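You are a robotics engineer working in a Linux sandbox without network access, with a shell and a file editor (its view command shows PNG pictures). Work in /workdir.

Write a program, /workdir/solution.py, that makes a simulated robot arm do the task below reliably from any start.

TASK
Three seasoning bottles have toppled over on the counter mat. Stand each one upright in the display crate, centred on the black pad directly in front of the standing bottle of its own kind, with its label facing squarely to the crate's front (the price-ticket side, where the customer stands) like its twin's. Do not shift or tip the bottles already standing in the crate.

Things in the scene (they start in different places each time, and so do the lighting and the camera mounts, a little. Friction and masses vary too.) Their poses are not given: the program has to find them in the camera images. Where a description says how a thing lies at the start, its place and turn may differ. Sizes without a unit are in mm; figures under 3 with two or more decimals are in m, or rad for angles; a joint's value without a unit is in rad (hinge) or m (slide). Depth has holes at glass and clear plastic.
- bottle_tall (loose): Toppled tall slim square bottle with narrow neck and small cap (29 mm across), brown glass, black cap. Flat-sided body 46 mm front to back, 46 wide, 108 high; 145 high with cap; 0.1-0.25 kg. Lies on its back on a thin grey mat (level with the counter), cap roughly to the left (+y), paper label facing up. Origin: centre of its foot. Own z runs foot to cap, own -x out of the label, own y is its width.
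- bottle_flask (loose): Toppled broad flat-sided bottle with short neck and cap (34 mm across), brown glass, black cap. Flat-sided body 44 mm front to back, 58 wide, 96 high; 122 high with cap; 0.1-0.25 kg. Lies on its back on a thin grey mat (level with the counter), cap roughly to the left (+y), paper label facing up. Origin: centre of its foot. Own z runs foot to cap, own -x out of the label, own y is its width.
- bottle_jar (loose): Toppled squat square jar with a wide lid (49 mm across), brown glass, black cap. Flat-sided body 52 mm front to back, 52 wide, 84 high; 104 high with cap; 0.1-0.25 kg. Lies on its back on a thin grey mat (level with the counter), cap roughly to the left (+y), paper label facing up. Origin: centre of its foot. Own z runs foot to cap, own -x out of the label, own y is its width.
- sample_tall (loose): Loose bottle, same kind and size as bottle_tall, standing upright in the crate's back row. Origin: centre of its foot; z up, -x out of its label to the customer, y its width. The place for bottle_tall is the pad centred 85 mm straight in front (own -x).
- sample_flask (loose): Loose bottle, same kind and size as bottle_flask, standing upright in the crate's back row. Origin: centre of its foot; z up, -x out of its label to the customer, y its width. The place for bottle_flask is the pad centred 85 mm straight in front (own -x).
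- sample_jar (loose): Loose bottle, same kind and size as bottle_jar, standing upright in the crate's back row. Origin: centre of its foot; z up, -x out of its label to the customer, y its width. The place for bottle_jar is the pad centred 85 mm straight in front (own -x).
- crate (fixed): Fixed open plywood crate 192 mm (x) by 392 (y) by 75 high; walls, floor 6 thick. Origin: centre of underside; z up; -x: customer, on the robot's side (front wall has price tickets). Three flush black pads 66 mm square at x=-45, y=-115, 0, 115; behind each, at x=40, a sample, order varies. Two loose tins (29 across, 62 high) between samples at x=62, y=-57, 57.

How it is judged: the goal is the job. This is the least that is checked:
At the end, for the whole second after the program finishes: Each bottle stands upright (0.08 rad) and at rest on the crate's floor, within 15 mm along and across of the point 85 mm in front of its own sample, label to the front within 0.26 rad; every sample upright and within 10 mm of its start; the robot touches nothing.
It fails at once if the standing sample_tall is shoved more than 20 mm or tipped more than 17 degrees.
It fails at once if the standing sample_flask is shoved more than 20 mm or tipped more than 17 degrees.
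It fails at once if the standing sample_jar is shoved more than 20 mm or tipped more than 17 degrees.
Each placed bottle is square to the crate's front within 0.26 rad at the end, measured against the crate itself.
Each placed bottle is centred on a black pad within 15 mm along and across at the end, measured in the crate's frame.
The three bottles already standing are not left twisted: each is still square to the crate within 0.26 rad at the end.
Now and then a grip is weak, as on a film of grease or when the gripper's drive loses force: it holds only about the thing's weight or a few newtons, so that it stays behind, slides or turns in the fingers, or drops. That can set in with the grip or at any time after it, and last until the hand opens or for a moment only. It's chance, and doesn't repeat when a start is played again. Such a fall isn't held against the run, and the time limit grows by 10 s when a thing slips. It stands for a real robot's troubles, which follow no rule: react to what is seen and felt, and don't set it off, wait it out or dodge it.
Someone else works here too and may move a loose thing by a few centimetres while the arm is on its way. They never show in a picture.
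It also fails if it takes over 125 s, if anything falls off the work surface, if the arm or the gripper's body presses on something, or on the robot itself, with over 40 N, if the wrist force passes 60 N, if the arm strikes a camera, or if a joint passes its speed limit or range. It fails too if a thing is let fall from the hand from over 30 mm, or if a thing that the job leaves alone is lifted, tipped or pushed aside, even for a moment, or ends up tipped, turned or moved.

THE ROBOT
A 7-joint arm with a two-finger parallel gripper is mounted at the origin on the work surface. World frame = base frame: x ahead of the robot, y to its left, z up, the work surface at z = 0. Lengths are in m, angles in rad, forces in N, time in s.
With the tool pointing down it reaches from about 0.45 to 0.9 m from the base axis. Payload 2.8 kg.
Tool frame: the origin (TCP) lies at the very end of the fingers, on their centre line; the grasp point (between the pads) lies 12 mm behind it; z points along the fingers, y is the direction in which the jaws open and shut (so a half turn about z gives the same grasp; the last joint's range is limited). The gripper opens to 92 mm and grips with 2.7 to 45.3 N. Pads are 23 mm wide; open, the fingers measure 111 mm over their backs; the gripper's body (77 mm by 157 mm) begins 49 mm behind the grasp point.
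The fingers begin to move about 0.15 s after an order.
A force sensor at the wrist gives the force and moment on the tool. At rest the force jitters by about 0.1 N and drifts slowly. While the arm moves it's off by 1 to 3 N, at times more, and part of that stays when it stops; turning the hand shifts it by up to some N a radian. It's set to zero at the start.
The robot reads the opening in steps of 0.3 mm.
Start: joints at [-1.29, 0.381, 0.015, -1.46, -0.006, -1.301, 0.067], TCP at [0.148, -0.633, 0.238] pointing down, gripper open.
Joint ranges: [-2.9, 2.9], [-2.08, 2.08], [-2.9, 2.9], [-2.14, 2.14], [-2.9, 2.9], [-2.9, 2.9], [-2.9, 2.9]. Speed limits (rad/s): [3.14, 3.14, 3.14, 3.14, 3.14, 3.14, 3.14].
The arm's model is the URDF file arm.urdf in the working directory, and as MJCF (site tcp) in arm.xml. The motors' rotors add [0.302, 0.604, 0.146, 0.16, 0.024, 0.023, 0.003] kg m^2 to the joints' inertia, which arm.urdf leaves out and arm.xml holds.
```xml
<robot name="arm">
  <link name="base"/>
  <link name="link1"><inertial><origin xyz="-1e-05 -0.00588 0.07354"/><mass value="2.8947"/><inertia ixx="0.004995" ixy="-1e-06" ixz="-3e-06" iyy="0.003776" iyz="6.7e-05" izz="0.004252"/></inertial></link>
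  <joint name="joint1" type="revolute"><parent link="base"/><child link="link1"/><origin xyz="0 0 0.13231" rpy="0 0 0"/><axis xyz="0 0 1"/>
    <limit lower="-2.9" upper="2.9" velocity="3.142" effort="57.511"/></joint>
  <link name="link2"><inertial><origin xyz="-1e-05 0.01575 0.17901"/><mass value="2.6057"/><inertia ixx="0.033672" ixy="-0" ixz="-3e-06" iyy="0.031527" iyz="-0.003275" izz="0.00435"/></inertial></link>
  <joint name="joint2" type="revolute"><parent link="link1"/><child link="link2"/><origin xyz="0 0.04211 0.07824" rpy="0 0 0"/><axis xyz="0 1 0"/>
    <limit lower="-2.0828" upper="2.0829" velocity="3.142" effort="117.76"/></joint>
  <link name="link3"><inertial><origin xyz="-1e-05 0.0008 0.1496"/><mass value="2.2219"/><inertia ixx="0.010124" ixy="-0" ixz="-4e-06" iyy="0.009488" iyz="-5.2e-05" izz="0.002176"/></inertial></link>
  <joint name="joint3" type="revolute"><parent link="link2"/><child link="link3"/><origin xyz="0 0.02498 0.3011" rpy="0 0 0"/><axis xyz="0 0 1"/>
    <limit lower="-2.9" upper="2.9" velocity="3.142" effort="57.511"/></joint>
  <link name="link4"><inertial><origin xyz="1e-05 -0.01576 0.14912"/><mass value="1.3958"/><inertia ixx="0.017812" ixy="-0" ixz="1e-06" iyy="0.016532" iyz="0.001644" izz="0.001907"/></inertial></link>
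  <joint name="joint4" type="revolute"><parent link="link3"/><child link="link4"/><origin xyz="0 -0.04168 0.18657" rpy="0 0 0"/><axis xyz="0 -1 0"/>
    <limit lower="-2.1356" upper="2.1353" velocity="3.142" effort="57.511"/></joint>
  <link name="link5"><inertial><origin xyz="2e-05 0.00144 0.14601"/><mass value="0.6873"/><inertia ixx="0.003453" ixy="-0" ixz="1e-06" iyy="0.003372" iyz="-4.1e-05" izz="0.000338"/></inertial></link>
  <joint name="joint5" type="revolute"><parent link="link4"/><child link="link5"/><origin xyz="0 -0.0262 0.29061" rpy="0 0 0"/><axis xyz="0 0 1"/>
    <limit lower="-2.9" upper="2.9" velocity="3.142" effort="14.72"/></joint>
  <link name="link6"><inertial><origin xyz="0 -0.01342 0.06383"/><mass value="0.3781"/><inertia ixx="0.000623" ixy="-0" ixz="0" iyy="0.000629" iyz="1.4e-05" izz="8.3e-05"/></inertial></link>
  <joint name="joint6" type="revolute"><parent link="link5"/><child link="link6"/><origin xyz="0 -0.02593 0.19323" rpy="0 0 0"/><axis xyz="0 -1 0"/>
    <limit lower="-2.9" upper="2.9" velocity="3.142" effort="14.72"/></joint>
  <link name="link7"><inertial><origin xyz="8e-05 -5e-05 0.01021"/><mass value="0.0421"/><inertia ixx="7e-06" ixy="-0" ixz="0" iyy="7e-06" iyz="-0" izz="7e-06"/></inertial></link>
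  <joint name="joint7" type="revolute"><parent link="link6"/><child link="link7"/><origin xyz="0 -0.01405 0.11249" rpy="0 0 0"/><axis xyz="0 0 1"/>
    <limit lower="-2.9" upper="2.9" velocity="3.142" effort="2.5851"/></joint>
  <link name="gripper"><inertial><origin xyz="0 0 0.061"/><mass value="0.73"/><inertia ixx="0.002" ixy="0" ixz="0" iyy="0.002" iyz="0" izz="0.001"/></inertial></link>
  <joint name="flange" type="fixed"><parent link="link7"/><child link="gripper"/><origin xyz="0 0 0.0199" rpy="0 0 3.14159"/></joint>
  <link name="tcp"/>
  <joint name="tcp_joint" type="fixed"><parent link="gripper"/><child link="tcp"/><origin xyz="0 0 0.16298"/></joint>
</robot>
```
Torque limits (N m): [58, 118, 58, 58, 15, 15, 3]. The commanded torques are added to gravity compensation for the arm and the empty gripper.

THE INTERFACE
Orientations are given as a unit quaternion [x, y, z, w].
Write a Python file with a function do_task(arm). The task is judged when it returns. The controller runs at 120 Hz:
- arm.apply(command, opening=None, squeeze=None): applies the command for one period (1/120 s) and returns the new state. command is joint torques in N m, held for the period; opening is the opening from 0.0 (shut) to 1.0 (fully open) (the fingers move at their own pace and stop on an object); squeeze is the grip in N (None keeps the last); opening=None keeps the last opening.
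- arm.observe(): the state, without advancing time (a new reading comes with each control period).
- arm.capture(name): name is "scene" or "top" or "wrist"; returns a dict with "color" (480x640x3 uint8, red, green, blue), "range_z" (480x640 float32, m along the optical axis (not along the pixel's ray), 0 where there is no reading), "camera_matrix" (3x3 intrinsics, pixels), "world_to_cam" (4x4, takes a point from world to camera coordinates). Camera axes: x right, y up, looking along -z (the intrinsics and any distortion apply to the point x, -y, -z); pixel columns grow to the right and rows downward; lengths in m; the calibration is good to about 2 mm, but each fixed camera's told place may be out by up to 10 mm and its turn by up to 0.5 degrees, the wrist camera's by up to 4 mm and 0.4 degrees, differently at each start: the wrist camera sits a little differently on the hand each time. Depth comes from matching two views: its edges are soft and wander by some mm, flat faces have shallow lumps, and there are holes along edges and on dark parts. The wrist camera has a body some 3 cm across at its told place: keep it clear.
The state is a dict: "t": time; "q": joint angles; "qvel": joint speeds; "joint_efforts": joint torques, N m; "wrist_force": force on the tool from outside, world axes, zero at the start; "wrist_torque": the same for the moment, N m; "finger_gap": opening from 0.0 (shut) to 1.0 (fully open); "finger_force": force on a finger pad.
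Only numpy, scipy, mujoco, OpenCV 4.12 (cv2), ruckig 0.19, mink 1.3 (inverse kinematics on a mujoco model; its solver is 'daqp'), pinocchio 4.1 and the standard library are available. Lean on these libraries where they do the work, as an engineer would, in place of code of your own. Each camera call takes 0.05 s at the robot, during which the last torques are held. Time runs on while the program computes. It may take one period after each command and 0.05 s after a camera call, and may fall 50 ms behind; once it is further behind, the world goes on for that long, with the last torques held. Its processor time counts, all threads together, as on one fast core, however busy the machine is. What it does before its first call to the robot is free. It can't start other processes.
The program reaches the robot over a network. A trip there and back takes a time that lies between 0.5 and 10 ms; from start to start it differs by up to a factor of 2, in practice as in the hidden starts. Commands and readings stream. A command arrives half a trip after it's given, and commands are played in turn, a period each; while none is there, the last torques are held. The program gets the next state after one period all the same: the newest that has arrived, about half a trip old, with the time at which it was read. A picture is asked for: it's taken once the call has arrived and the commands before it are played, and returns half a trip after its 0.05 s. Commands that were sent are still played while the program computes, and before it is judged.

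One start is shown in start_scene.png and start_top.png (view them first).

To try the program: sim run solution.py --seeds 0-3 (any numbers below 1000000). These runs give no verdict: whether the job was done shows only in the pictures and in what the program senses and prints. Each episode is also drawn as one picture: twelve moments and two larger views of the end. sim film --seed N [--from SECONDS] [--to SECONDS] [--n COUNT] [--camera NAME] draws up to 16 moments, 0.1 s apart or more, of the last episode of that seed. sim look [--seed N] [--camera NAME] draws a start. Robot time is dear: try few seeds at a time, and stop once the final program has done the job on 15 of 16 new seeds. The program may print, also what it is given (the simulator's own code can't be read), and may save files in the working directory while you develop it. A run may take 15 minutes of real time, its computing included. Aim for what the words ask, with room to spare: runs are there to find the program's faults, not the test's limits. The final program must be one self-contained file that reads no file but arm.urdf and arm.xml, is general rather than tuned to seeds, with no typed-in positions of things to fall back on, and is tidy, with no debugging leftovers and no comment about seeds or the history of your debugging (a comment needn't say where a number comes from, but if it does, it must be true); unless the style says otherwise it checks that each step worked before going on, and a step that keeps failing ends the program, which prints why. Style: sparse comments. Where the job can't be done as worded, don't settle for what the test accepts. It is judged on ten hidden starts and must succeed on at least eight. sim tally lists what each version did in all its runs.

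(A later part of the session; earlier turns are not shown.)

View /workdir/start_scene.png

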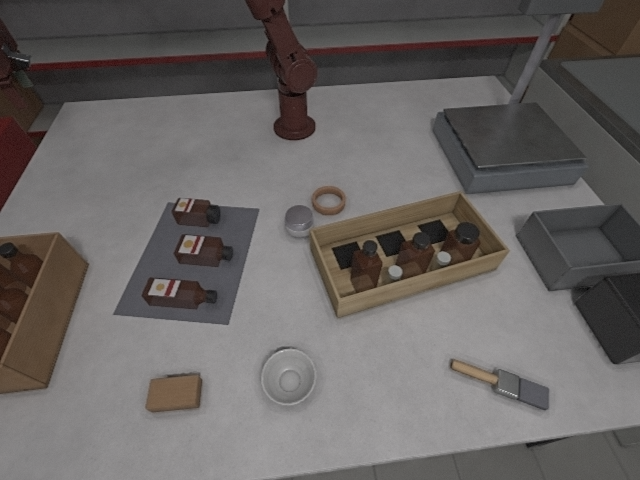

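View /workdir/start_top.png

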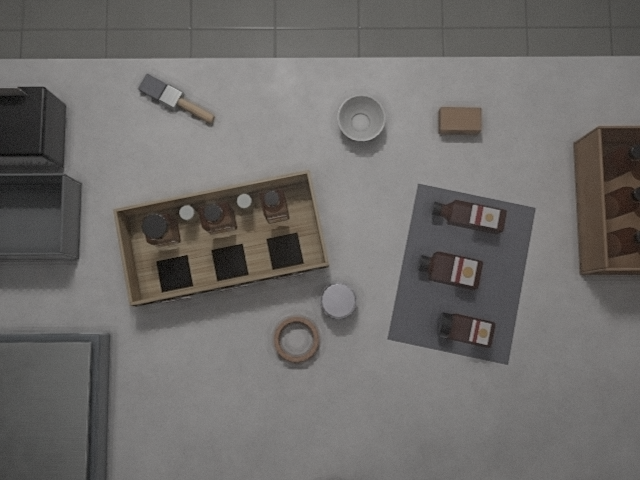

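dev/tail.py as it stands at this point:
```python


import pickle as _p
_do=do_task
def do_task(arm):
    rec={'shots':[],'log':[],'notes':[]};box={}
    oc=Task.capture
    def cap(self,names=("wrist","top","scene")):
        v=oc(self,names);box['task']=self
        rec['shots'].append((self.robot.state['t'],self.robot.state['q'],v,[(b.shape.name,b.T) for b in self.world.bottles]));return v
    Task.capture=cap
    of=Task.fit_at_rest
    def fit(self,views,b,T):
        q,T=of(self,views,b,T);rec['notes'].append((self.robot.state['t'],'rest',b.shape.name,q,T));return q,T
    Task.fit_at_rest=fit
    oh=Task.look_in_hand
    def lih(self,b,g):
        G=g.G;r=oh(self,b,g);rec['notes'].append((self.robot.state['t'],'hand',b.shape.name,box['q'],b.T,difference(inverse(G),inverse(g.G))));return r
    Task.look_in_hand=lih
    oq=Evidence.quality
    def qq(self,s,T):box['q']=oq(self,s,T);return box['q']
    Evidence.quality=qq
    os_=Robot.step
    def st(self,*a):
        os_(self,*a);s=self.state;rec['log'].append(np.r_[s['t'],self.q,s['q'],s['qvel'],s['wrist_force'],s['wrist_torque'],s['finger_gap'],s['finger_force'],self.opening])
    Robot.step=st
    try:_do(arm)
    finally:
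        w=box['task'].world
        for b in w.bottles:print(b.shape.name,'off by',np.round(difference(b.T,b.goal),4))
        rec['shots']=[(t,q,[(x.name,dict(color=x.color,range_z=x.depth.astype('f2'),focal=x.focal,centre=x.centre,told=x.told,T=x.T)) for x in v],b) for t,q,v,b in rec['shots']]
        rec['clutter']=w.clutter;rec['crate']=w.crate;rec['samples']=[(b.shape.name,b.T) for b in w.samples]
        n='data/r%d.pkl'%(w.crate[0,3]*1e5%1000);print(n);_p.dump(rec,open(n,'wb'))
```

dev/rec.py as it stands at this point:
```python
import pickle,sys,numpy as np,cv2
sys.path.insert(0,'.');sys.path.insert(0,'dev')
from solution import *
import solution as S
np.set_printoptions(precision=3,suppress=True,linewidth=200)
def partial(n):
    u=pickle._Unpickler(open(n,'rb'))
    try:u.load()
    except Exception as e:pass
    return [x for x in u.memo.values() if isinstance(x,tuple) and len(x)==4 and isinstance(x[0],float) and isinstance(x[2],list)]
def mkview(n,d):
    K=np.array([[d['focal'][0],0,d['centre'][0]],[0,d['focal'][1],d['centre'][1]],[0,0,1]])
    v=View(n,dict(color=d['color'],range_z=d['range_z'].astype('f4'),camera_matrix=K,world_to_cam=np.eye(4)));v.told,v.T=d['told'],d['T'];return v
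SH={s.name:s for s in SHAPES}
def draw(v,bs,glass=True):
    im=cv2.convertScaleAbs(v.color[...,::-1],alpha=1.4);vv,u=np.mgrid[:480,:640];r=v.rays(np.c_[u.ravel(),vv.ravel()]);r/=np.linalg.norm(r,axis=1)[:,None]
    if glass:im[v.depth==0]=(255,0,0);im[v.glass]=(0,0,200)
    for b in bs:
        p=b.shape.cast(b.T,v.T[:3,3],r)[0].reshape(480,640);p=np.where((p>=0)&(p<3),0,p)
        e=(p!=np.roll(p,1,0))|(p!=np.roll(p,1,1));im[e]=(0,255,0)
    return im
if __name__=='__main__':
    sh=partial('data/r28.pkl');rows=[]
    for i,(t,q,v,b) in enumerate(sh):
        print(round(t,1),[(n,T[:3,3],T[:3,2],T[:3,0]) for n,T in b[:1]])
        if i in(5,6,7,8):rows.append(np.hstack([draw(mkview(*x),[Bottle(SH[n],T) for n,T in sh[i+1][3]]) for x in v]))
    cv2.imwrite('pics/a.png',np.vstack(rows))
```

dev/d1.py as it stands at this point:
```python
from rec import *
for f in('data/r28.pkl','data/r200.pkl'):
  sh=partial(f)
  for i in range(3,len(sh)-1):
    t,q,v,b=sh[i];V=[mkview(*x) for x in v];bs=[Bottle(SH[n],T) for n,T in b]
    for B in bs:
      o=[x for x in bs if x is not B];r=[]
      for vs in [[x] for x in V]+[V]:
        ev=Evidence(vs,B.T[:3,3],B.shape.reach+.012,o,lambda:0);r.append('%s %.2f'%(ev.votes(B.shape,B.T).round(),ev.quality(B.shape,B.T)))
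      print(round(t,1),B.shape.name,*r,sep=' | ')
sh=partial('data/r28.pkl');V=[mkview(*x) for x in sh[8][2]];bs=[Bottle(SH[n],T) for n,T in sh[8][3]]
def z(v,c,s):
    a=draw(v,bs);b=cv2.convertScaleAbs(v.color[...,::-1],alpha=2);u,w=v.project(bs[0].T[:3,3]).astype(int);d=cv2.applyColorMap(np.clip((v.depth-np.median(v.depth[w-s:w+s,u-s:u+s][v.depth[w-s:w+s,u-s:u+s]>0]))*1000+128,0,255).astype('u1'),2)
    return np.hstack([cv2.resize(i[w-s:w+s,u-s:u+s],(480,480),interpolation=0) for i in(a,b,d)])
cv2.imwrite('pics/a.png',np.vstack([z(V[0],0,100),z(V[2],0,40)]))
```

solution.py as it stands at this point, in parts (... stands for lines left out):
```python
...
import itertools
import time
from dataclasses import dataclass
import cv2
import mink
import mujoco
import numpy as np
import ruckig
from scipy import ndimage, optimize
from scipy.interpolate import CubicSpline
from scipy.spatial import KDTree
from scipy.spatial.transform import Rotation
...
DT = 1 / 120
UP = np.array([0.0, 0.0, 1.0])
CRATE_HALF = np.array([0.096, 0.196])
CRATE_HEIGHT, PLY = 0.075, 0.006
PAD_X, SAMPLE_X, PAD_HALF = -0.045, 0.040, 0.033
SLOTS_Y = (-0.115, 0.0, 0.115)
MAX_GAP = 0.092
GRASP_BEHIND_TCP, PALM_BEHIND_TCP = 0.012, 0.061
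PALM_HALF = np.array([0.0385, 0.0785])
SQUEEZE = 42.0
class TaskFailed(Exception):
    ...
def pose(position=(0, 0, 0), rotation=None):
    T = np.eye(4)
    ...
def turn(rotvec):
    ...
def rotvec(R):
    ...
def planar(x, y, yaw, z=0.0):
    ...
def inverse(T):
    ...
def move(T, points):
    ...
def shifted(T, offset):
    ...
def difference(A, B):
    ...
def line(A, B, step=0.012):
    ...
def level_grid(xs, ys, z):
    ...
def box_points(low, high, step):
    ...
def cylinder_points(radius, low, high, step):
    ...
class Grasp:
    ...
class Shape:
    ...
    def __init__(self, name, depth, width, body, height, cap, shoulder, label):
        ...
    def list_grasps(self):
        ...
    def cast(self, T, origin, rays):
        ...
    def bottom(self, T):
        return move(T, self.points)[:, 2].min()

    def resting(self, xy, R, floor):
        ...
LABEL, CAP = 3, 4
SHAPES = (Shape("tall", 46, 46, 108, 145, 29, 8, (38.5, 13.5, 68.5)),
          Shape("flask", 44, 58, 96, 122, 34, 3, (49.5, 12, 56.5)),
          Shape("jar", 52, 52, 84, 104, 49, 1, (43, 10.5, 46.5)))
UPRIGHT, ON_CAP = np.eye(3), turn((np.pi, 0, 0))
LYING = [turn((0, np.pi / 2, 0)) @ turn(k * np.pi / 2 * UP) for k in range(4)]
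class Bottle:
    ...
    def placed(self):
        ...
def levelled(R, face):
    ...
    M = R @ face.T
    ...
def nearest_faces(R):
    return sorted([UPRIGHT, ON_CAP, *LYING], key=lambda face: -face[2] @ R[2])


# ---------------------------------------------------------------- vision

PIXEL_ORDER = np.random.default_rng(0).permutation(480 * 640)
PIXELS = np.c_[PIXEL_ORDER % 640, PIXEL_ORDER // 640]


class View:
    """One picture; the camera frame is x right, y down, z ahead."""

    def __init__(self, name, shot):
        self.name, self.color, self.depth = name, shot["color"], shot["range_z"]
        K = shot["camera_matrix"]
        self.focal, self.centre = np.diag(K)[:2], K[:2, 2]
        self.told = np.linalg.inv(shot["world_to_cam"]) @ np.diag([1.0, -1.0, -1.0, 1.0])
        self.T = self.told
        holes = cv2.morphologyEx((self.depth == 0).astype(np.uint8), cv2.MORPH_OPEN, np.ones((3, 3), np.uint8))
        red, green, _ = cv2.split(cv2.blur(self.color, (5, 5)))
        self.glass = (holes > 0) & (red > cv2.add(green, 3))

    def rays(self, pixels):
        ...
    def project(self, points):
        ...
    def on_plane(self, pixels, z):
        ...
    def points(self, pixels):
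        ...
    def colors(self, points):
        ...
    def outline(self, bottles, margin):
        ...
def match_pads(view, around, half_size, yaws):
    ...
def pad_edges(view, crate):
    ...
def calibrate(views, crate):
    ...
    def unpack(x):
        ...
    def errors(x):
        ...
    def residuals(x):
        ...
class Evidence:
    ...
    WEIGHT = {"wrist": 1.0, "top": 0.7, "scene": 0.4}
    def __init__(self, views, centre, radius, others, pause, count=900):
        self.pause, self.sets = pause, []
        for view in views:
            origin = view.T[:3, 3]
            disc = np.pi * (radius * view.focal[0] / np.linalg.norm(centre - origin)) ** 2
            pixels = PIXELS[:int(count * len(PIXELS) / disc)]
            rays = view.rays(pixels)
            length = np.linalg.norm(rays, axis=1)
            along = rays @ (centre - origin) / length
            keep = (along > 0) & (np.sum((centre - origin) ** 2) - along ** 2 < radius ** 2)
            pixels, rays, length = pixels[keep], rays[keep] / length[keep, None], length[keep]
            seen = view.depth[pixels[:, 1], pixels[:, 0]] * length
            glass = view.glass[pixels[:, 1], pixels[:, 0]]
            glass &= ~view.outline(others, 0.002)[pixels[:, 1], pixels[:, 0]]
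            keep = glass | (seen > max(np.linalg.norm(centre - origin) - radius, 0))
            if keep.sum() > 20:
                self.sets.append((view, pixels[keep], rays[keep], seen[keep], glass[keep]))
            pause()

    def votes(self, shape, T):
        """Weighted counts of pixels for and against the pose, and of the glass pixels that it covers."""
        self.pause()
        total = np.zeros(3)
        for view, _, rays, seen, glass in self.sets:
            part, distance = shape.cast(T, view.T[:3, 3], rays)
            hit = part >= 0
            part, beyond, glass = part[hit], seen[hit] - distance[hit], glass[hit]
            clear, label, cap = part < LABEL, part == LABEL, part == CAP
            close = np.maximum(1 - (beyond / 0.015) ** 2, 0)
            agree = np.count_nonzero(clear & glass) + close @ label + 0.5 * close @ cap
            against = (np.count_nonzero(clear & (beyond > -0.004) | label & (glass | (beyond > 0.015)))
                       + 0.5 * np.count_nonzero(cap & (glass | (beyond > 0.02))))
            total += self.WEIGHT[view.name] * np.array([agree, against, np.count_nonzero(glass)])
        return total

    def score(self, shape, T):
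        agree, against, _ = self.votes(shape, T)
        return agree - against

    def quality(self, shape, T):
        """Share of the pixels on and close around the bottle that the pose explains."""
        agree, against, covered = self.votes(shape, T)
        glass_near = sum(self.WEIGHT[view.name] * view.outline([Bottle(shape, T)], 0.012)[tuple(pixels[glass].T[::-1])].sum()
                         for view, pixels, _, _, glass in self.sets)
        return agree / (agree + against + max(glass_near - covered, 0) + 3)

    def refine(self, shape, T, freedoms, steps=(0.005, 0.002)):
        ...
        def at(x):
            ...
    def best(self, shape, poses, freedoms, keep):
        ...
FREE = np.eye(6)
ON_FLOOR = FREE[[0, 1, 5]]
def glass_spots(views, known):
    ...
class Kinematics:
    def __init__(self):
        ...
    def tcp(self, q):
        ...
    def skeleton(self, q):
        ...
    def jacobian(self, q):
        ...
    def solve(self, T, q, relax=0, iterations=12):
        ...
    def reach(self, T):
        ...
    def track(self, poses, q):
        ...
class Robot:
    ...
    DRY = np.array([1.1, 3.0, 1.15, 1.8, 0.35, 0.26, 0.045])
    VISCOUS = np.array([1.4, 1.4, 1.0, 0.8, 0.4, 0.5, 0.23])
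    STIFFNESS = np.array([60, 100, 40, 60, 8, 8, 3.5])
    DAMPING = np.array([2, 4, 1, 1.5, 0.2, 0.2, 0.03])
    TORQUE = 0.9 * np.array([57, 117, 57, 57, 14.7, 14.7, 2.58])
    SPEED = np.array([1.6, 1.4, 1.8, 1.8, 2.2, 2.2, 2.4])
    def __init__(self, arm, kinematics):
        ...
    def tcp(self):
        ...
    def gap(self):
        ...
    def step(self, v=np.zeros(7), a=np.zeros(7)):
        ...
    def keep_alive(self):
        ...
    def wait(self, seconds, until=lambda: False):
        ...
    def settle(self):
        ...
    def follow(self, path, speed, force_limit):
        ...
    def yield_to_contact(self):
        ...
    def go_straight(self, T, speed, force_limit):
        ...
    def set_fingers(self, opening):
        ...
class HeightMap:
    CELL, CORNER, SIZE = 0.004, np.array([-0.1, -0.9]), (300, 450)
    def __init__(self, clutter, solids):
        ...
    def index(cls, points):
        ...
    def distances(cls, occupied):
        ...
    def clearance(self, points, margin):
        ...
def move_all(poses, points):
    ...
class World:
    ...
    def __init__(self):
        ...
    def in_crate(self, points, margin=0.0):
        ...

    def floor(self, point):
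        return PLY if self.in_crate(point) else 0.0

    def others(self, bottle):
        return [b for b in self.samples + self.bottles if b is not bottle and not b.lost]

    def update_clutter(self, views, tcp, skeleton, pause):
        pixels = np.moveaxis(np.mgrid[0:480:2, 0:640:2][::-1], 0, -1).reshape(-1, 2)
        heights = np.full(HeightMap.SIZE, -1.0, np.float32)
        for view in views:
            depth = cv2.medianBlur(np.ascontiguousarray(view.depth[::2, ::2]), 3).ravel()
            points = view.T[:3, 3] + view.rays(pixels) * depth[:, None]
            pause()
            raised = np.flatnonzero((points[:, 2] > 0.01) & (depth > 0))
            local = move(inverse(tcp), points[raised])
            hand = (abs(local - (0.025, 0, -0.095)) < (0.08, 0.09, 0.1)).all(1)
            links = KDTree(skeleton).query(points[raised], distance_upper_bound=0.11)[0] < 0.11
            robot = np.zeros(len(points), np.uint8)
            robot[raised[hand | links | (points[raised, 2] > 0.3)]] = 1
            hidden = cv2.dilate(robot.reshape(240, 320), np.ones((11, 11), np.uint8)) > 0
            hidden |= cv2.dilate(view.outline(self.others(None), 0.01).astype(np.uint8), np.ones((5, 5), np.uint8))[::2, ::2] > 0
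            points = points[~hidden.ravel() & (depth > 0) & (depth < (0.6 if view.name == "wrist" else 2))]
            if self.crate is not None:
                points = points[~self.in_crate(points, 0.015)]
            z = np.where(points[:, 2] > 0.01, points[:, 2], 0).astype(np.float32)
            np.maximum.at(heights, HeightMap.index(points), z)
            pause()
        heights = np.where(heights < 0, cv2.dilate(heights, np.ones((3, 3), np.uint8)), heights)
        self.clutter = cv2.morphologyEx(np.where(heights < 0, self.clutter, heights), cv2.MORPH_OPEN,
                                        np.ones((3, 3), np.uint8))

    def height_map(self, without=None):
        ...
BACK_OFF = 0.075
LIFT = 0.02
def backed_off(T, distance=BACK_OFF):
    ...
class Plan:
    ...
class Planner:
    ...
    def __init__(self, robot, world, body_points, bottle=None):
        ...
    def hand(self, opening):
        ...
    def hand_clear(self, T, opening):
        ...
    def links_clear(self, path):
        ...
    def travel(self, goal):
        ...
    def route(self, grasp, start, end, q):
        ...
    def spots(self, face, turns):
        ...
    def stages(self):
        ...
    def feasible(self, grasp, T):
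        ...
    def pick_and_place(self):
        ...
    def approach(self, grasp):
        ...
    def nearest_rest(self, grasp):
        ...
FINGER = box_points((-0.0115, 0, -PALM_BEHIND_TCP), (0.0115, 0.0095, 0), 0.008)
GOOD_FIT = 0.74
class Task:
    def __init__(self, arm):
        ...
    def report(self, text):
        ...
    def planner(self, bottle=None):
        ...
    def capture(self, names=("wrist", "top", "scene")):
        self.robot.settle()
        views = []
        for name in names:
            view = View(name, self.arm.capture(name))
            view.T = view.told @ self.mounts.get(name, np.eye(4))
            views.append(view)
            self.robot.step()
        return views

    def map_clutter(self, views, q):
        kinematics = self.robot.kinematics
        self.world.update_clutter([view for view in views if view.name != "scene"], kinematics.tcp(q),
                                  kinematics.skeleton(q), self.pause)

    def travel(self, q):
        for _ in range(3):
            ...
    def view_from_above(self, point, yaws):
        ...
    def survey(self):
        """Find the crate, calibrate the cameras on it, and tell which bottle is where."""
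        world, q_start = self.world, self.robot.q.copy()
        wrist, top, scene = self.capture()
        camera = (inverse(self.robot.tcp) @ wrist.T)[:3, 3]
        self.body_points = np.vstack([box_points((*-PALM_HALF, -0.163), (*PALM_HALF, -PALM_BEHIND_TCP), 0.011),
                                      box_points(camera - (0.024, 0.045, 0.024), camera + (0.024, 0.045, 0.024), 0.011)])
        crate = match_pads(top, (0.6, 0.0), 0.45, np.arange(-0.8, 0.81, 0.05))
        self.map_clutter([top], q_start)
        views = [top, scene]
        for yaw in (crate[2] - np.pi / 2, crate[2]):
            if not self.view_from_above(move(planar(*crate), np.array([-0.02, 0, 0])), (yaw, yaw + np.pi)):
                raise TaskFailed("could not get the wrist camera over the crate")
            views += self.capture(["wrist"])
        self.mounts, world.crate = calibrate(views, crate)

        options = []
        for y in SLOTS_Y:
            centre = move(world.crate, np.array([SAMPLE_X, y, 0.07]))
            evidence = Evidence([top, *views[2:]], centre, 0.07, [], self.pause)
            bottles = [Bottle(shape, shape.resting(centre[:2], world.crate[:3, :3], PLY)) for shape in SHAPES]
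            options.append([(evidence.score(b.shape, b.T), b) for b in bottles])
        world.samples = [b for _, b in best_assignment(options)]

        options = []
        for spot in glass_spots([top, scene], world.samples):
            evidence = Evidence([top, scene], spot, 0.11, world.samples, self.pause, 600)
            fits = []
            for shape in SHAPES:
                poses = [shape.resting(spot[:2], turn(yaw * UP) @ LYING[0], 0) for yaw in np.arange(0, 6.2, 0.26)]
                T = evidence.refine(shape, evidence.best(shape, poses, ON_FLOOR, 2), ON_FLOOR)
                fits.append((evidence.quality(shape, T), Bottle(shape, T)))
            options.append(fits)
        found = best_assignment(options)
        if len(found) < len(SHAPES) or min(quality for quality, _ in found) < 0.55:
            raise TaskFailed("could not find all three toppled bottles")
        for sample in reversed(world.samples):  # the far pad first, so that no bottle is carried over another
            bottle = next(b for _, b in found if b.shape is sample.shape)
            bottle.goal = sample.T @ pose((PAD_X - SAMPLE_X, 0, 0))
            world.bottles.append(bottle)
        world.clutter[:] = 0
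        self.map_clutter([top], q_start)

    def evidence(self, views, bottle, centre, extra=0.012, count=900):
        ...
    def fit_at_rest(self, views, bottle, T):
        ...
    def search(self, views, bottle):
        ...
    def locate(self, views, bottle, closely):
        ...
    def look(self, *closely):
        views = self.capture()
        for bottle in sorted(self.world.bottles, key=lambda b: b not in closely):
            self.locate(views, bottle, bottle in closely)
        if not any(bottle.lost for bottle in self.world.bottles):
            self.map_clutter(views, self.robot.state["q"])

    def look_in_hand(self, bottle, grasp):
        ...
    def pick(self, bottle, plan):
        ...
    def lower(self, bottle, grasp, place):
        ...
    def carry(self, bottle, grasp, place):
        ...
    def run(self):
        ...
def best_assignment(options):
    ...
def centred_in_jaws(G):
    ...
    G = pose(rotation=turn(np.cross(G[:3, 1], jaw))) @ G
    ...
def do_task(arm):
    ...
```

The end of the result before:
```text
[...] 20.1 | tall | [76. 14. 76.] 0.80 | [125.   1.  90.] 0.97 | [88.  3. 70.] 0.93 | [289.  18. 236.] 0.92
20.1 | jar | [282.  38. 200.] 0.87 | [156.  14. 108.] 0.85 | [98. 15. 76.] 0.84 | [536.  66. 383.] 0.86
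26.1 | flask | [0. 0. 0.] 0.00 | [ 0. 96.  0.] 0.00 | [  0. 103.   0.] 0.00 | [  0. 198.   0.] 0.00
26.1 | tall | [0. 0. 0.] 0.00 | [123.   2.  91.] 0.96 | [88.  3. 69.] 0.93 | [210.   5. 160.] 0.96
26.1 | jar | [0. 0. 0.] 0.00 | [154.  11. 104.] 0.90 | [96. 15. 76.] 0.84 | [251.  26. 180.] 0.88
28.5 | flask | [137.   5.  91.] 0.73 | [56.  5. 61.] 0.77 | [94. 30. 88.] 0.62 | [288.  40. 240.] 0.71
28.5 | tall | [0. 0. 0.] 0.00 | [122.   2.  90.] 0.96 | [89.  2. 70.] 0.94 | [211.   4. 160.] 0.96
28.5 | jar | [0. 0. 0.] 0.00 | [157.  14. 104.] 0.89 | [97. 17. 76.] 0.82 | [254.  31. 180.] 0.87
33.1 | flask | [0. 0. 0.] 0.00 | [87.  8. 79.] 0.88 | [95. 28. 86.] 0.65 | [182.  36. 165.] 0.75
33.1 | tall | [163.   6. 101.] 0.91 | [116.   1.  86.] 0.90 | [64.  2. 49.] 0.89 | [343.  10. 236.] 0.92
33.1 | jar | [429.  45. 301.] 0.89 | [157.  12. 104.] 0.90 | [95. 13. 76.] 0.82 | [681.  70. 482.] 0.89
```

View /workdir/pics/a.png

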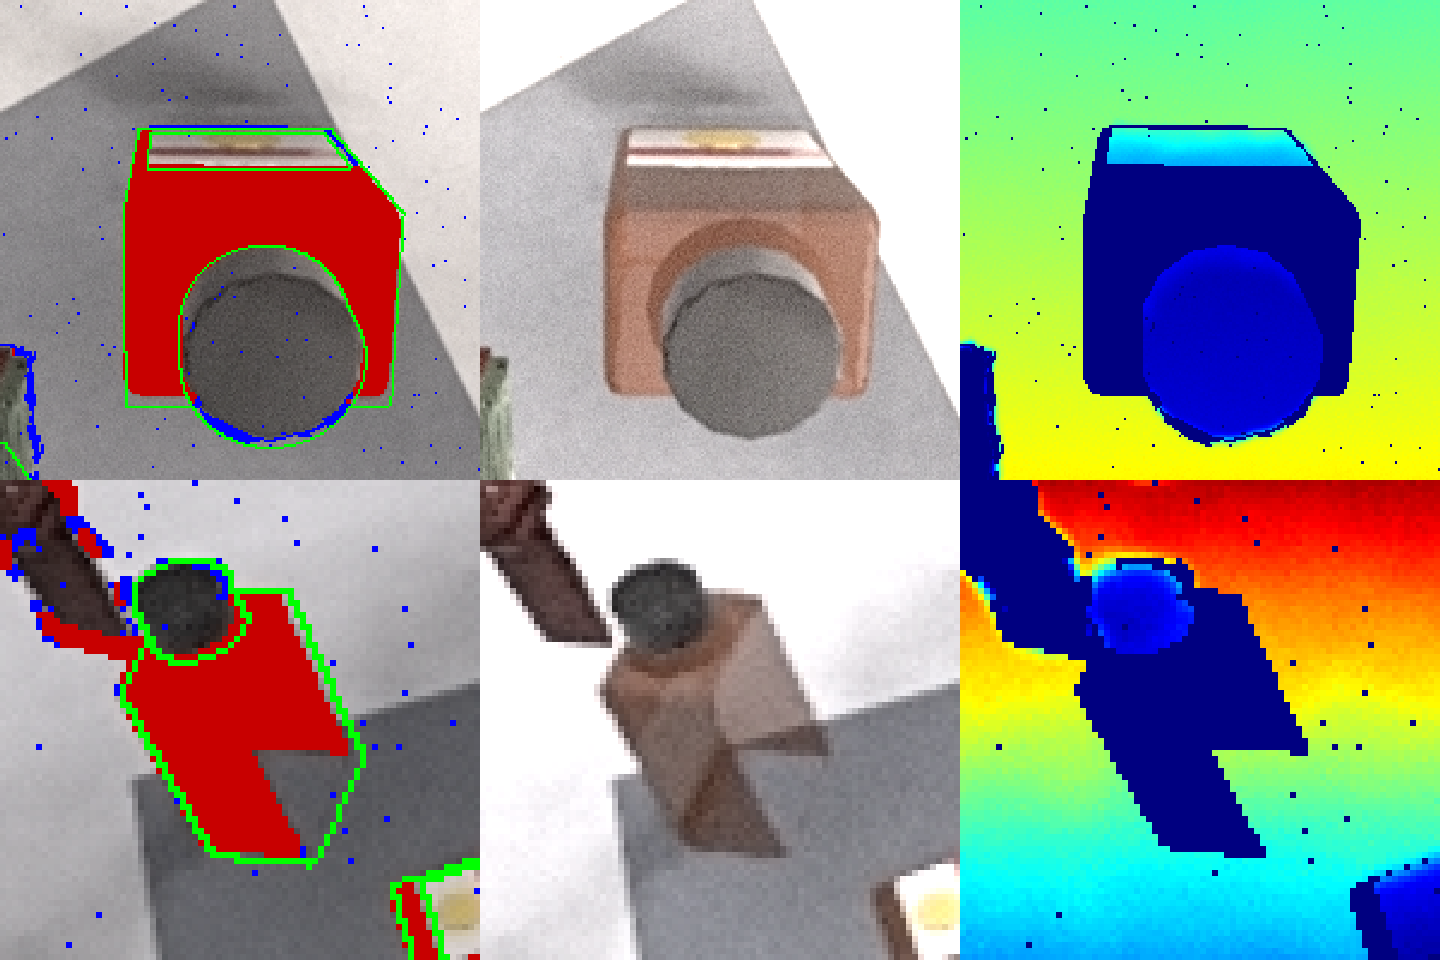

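```bash
cd /workdir; python3 - <<'E'
s=open('solution.py').read()
def rep(a,b,n=1):
    global s
    assert s.count(a)==n,(a,s.count(a));s=s.replace(a,b)
rep('''        red, green, _ = cv2.split(cv2.blur(self.color, (5, 5)))
        self.glass = (holes > 0) & (red > cv2.add(green, 3))
''','''        red, green, blue = cv2.split(cv2.blur(self.color, (5, 5)).astype(np.int16))
        self.glass = (holes > 0) & (red > green + 3) & (3 * (red - green) > 2 * (green - blue))
        self.cloud = self.robot = None

    def find_robot(self, tcp, gap, skeleton):
        """Make a half-resolution point cloud and mark the robot in it, whose edges have holes as glass does."""
        depth = cv2.medianBlur(np.ascontiguousarray(self.depth[::2, ::2]), 3).ravel()
        points = self.T[:3, 3] + self.rays(HALF_GRID) * depth[:, None]
        points[depth == 0] = np.nan
        raised = np.flatnonzero((points[:, 2] > 0.012) & (points[:, 2] < 0.25))
        x, y, z = move(inverse(tcp), points[raised]).T
        palm = (abs(x - 0.025) < 0.08) & (abs(y) < 0.09) & (abs(z + 0.13) < 0.072)
        fingers = (abs(x) < 0.018) & (abs(abs(y) - gap / 2 - 0.009) < 0.01) & (abs(z + 0.03) < 0.035)
        low_links = skeleton[skeleton[:, 2] < 0.33]
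        links = KDTree(low_links).query(points[raised], distance_upper_bound=0.09)[0] < 0.09
        robot = points[:, 2] >= 0.25
        robot[raised[palm | fingers | links]] = True
        robot = cv2.dilate(robot.reshape(240, 320).astype(np.uint8), np.ones((9, 9), np.uint8))
        self.cloud, self.robot = points, cv2.resize(robot, (640, 480), interpolation=cv2.INTER_NEAREST) > 0
        self.glass &= ~self.robot
''')
rep('''PIXELS = np.c_[PIXEL_ORDER % 640, PIXEL_ORDER // 640]
''','''PIXELS = np.c_[PIXEL_ORDER % 640, PIXEL_ORDER // 640]
HALF_GRID = np.moveaxis(np.mgrid[0:480:2, 0:640:2][::-1], 0, -1).reshape(-1, 2)
''')
rep('''            keep = glass | (seen > max(np.linalg.norm(centre - origin) - radius, 0))
            if keep.sum() > 20:
                self.sets.append((view, pixels[keep], rays[keep], seen[keep], glass[keep]))
''','''            keep = glass | (seen > max(np.linalg.norm(centre - origin) - radius, 0))
            keep &= ~view.robot[pixels[:, 1], pixels[:, 0]]
            if keep.sum() > 20:
                self.sets.append((view, pixels[keep], rays[keep], seen[keep], glass[keep]))
''')
rep('''            hit = part >= 0
''','''            hit = part >= 0
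            if T[2, 2] > 0.98 and T[2, 3] < shape.half[2] + 0.003:  # the mat shows through a standing bottle's foot
                ground = view.T[:3, 3] - rays * (view.T[2, 3] / np.minimum(rays[:, 2:], -1e-6))
                foot = (abs((ground - T[:3, 3]) @ T[:3, :2]) < shape.half[:2]).all(1)
                hit &= glass | ~foot | (part >= LABEL)
''')
rep('''        return agree - against
''','''        return agree - against - 2e4 * max(0.0, -0.003 - shape.bottom(T))
''')
rep("return move(T, self.points)[:, 2].min()","return (self.points @ T[2, :3]).min() + T[2, 3]")
rep("return agree / (agree + against + max(glass_near - covered, 0) + 3)","return min(covered / 25, agree / (agree + against + max(glass_near - covered, 0) + 3))")
a=s.index("    def update_clutter(");b=s.index("        heights = np.where(heights < 0, cv2.dilate")
s=s[:a]+'''    def update_clutter(self, views, pause):
        heights = np.full(HeightMap.SIZE, -1.0, np.float32)
        for view in views:
            if view.name == "scene":  # too oblique: its soft edges would raise the ground behind things
                continue
            hidden = (view.robot | view.outline(self.others(None), 0.01))[::2, ::2].astype(np.uint8)
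            hidden = cv2.dilate(hidden, np.ones((3, 3), np.uint8)).ravel() > 0
            near = view.depth[::2, ::2].ravel() < (0.6 if view.name == "wrist" else 2)
            points = view.cloud[~hidden & near & np.isfinite(view.cloud[:, 2])]
            if self.crate is not None:
                points = points[~self.in_crate(points, 0.015)]
            z = np.where(points[:, 2] > 0.01, points[:, 2], 0).astype(np.float32)
            np.maximum.at(heights, HeightMap.index(points), z)
            pause()
'''+s[b:]
rep('''            views.append(view)
            self.robot.step()
        return views

    def map_clutter(self, views, q):
        kinematics = self.robot.kinematics
        self.world.update_clutter([view for view in views if view.name != "scene"], kinematics.tcp(q),
                                  kinematics.skeleton(q), self.pause)
''','''            views.append(view)
            self.robot.step()
        self.mark_robot(views, self.robot.state["q"])
        return views

    def mark_robot(self, views, q):
        kinematics = self.robot.kinematics
        for view in views:
            view.find_robot(kinematics.tcp(q), self.robot.gap, kinematics.skeleton(q))
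            self.pause()
''')
rep('''        self.map_clutter([top], q_start)
        views =''','''        world.update_clutter([top], self.pause)
        views =''')
rep('''        self.map_clutter([top], q_start)
''','''        self.mark_robot([top], q_start)
        world.update_clutter([top], self.pause)
''')
rep('''self.map_clutter(views, self.robot.state["q"])''','self.world.update_clutter(views, self.pause)')
rep("- 0.05, ","- 0.08, ",2)
open('solution.py','w').write(s)

t=open('dev/tail.py').read()
t=t.replace("""rec['shots']=[(t,q,[(x.name,dict(color=x.color,range_z=x.depth.astype('f2'),focal=x.focal,centre=x.centre,told=x.told,T=x.T)) for x in v],b) for t,q,v,b in rec['shots']]""",
"""rec['shots']=[(t,q,[(x.name,dict(color=cv2.imencode('.jpg',x.color,[1,97,cv2.IMWRITE_JPEG_SAMPLING_FACTOR,cv2.IMWRITE_JPEG_SAMPLING_FACTOR_444])[1],range_z=cv2.imencode('.png',(x.depth*2000).astype('u2'))[1],focal=x.focal,centre=x.centre,told=x.told,T=x.T)) for x in v],b) for t,q,v,b in rec['shots']]
        rec['log']=np.array(rec['log']);shots=rec.pop('shots');rec['n']=len(shots)
        for i in range(0,len(shots),15):_p.dump(shots[i:i+15],open('data/r%d_%d.pkl'%(w.crate[0,3]*1e5%1000,i),'wb'))""")
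t=t.replace("self.robot.state['q'],v,","np.r_[self.robot.state['q'],self.robot.gap],v,")
open('dev/tail.py','w').write(t)
r=open('dev/rec.py').read()
r=r.replace("def mkview(n,d):","""KIN=Kinematics()
def load(k):
    r=pickle.load(open(f'data/r{k}.pkl','rb'));r['shots']=sum([pickle.load(open(f'data/r{k}_{i}.pkl','rb')) for i in range(0,r['n'],15)],[]);return r
def views(shot,gap=.08):
    q=shot[1];V=[mkview(*x) for x in shot[2]]
    for v in V:v.find_robot(KIN.tcp(q[:7]),q[7] if len(q)>7 else gap,KIN.skeleton(q[:7]))
    return V
def mkview(n,d):
    if d['color'].ndim==1:d=dict(d,color=cv2.imdecode(d['color'],1),range_z=cv2.imdecode(d['range_z'],-1)/2000)""")
open('dev/rec.py','w').write(r)
E
cat > dev/d1.py <<'E'
from rec import *
rows=[]
for f in('data/r28.pkl','data/r200.pkl'):
  sh=partial(f)
  for i in range(3,len(sh)-1):
    t,q,v,b=sh[i];t0=time.time();V=views(sh[i],.084 if i not in(5,6,10,11) else .058);t0=time.time()-t0;bs=[Bottle(SH[n],T) for n,T in b]
    if f=='data/r28.pkl' and i>8:break
    for B in bs[:1]:
      o=[x for x in bs if x is not B];r=[]
      ev=Evidence(V,B.T[:3,3],B.shape.reach+.012,o,lambda:0);T=B.T;B.T=ev.refine(B.shape,B.T,FREE,(.02,.005,.002) if i in(5,10) else (.002,.001))
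      for vs in [[x] for x in V]+[V]:
        ev=Evidence(vs,B.T[:3,3],B.shape.reach+.012,o,lambda:0);r.append('%s %.2f'%(ev.votes(B.shape,B.T).round(),ev.quality(B.shape,B.T)))
      print(round(t,1),round(t0,3),B.shape.name,*r,np.round(difference(T,B.T),4),sep=' | ')
    if f=='data/r200.pkl' and i in(8,9,10,12):rows.append(np.hstack([draw(x,bs) for x in V]))
cv2.imwrite('pics/a.png',np.vstack(rows))
E
OMP_NUM_THREADS=1 python3 dev/d1.py
```

View /workdir/pics/a.png

```text
8.1 | 0.025 | flask | [250.   4. 153.] 0.97 | [77.  7. 24.] 0.88 | [83.  8. 63.] 0.85 | [410.  20. 240.] 0.94 | [0.001 0.036]
9.3 | 0.019 | flask | [257.   4. 150.] 0.97 | [57.  5. 24.] 0.88 | [43.  4. 30.] 0.80 | [357.  13. 204.] 0.95 | [0.001 0.033]
10.5 | 0.017 | flask | [251.   2. 144.] 0.98 | [56.  4. 22.] 0.85 | [42.  4. 23.] 0.84 | [348.  10. 189.] 0.95 | [0.02  0.074]
13.2 | 0.017 | flask | [41.  6. 41.] 0.63 | [ 0. 12.  0.] 0.00 | [ 15. 108.  31.] 0.11 | [ 56. 126.  72.] 0.26 | [0.008 0.111]
15.7 | 0.017 | flask | [222.   2. 129.] 0.94 | [66.  8. 55.] 0.85 | [93.  5. 91.] 0.90 | [381.  16. 274.] 0.93 | [0.001 0.026]
18.5 | 0.016 | flask | [124.   4.  87.] 0.95 | [9. 0. 9.] 0.36 | [84.  5. 83.] 0.91 | [217.   9. 179.] 0.95 | [0.001 0.024]
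8.1 | 0.017 | flask | [255.   4. 143.] 0.96 | [85.  5. 37.] 0.89 | [47.  6. 38.] 0.83 | [387.  15. 218.] 0.94 | [0.002 0.032]
9.3 | 0.016 | flask | [228.   4. 115.] 0.97 | [47.  1. 17.] 0.67 | [10.  2.  8.] 0.32 | [285.   8. 140.] 0.96 | [0.    0.041]
10.5 | 0.016 | flask | [212.   1.  99.] 0.98 | [35.  4. 15.] 0.62 | [11.  1. 10.] 0.40 | [257.   5. 124.] 0.96 | [0.022 0.044]
12.9 | 0.017 | flask | [42.  0. 42.] 0.63 | [ 13. 137.  35.] 0.08 | [  7. 104.  15.] 0.06 | [ 61. 241.  92.] 0.18 | [0.006 0.097]
15.2 | 0.017 | flask | [250.   2. 150.] 0.92 | [53.  5. 45.] 0.86 | [84.  2. 78.] 0.94 | [387.  10. 273.] 0.93 | [0.001 0.055]
17.6 | 0.016 | flask | [139.   3.  91.] 0.95 | [7. 0. 7.] 0.28 | [72.  1. 70.] 0.94 | [218.   4. 168.] 0.96 | [0.001 0.026]
18.8 | 0.016 | flask | [188.   5. 138.] 0.96 | [0. 0. 0.] 0.00 | [20.  1. 20.] 0.78 | [208.   6. 158.] 0.96 | [0.002 0.045]
20.1 | 0.017 | flask | [169.   4. 119.] 0.96 | [2. 0. 2.] 0.08 | [30.  4. 30.] 0.81 | [202.   8. 151.] 0.95 | [0.022 0.038]
26.1 | 0.018 | flask | [0. 0. 0.] 0.00 | [ 0. 58.  0.] 0.00 | [ 0. 74.  0.] 0.00 | [  0. 132.   0.] 0.00 | [0.004 0.332]
28.5 | 0.02 | flask | [142.   2.  91.] 0.75 | [18.  1. 12.] 0.48 | [88. 27. 82.] 0.65 | [248.  30. 185.] 0.73 | [0.001 0.03 ]
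33.1 | 0.018 | flask | [0. 0. 0.] 0.00 | [91.  7. 78.] 0.87 | [94. 28. 86.] 0.66 | [185.  34. 164.] 0.76 | [0.002 0.049]
```

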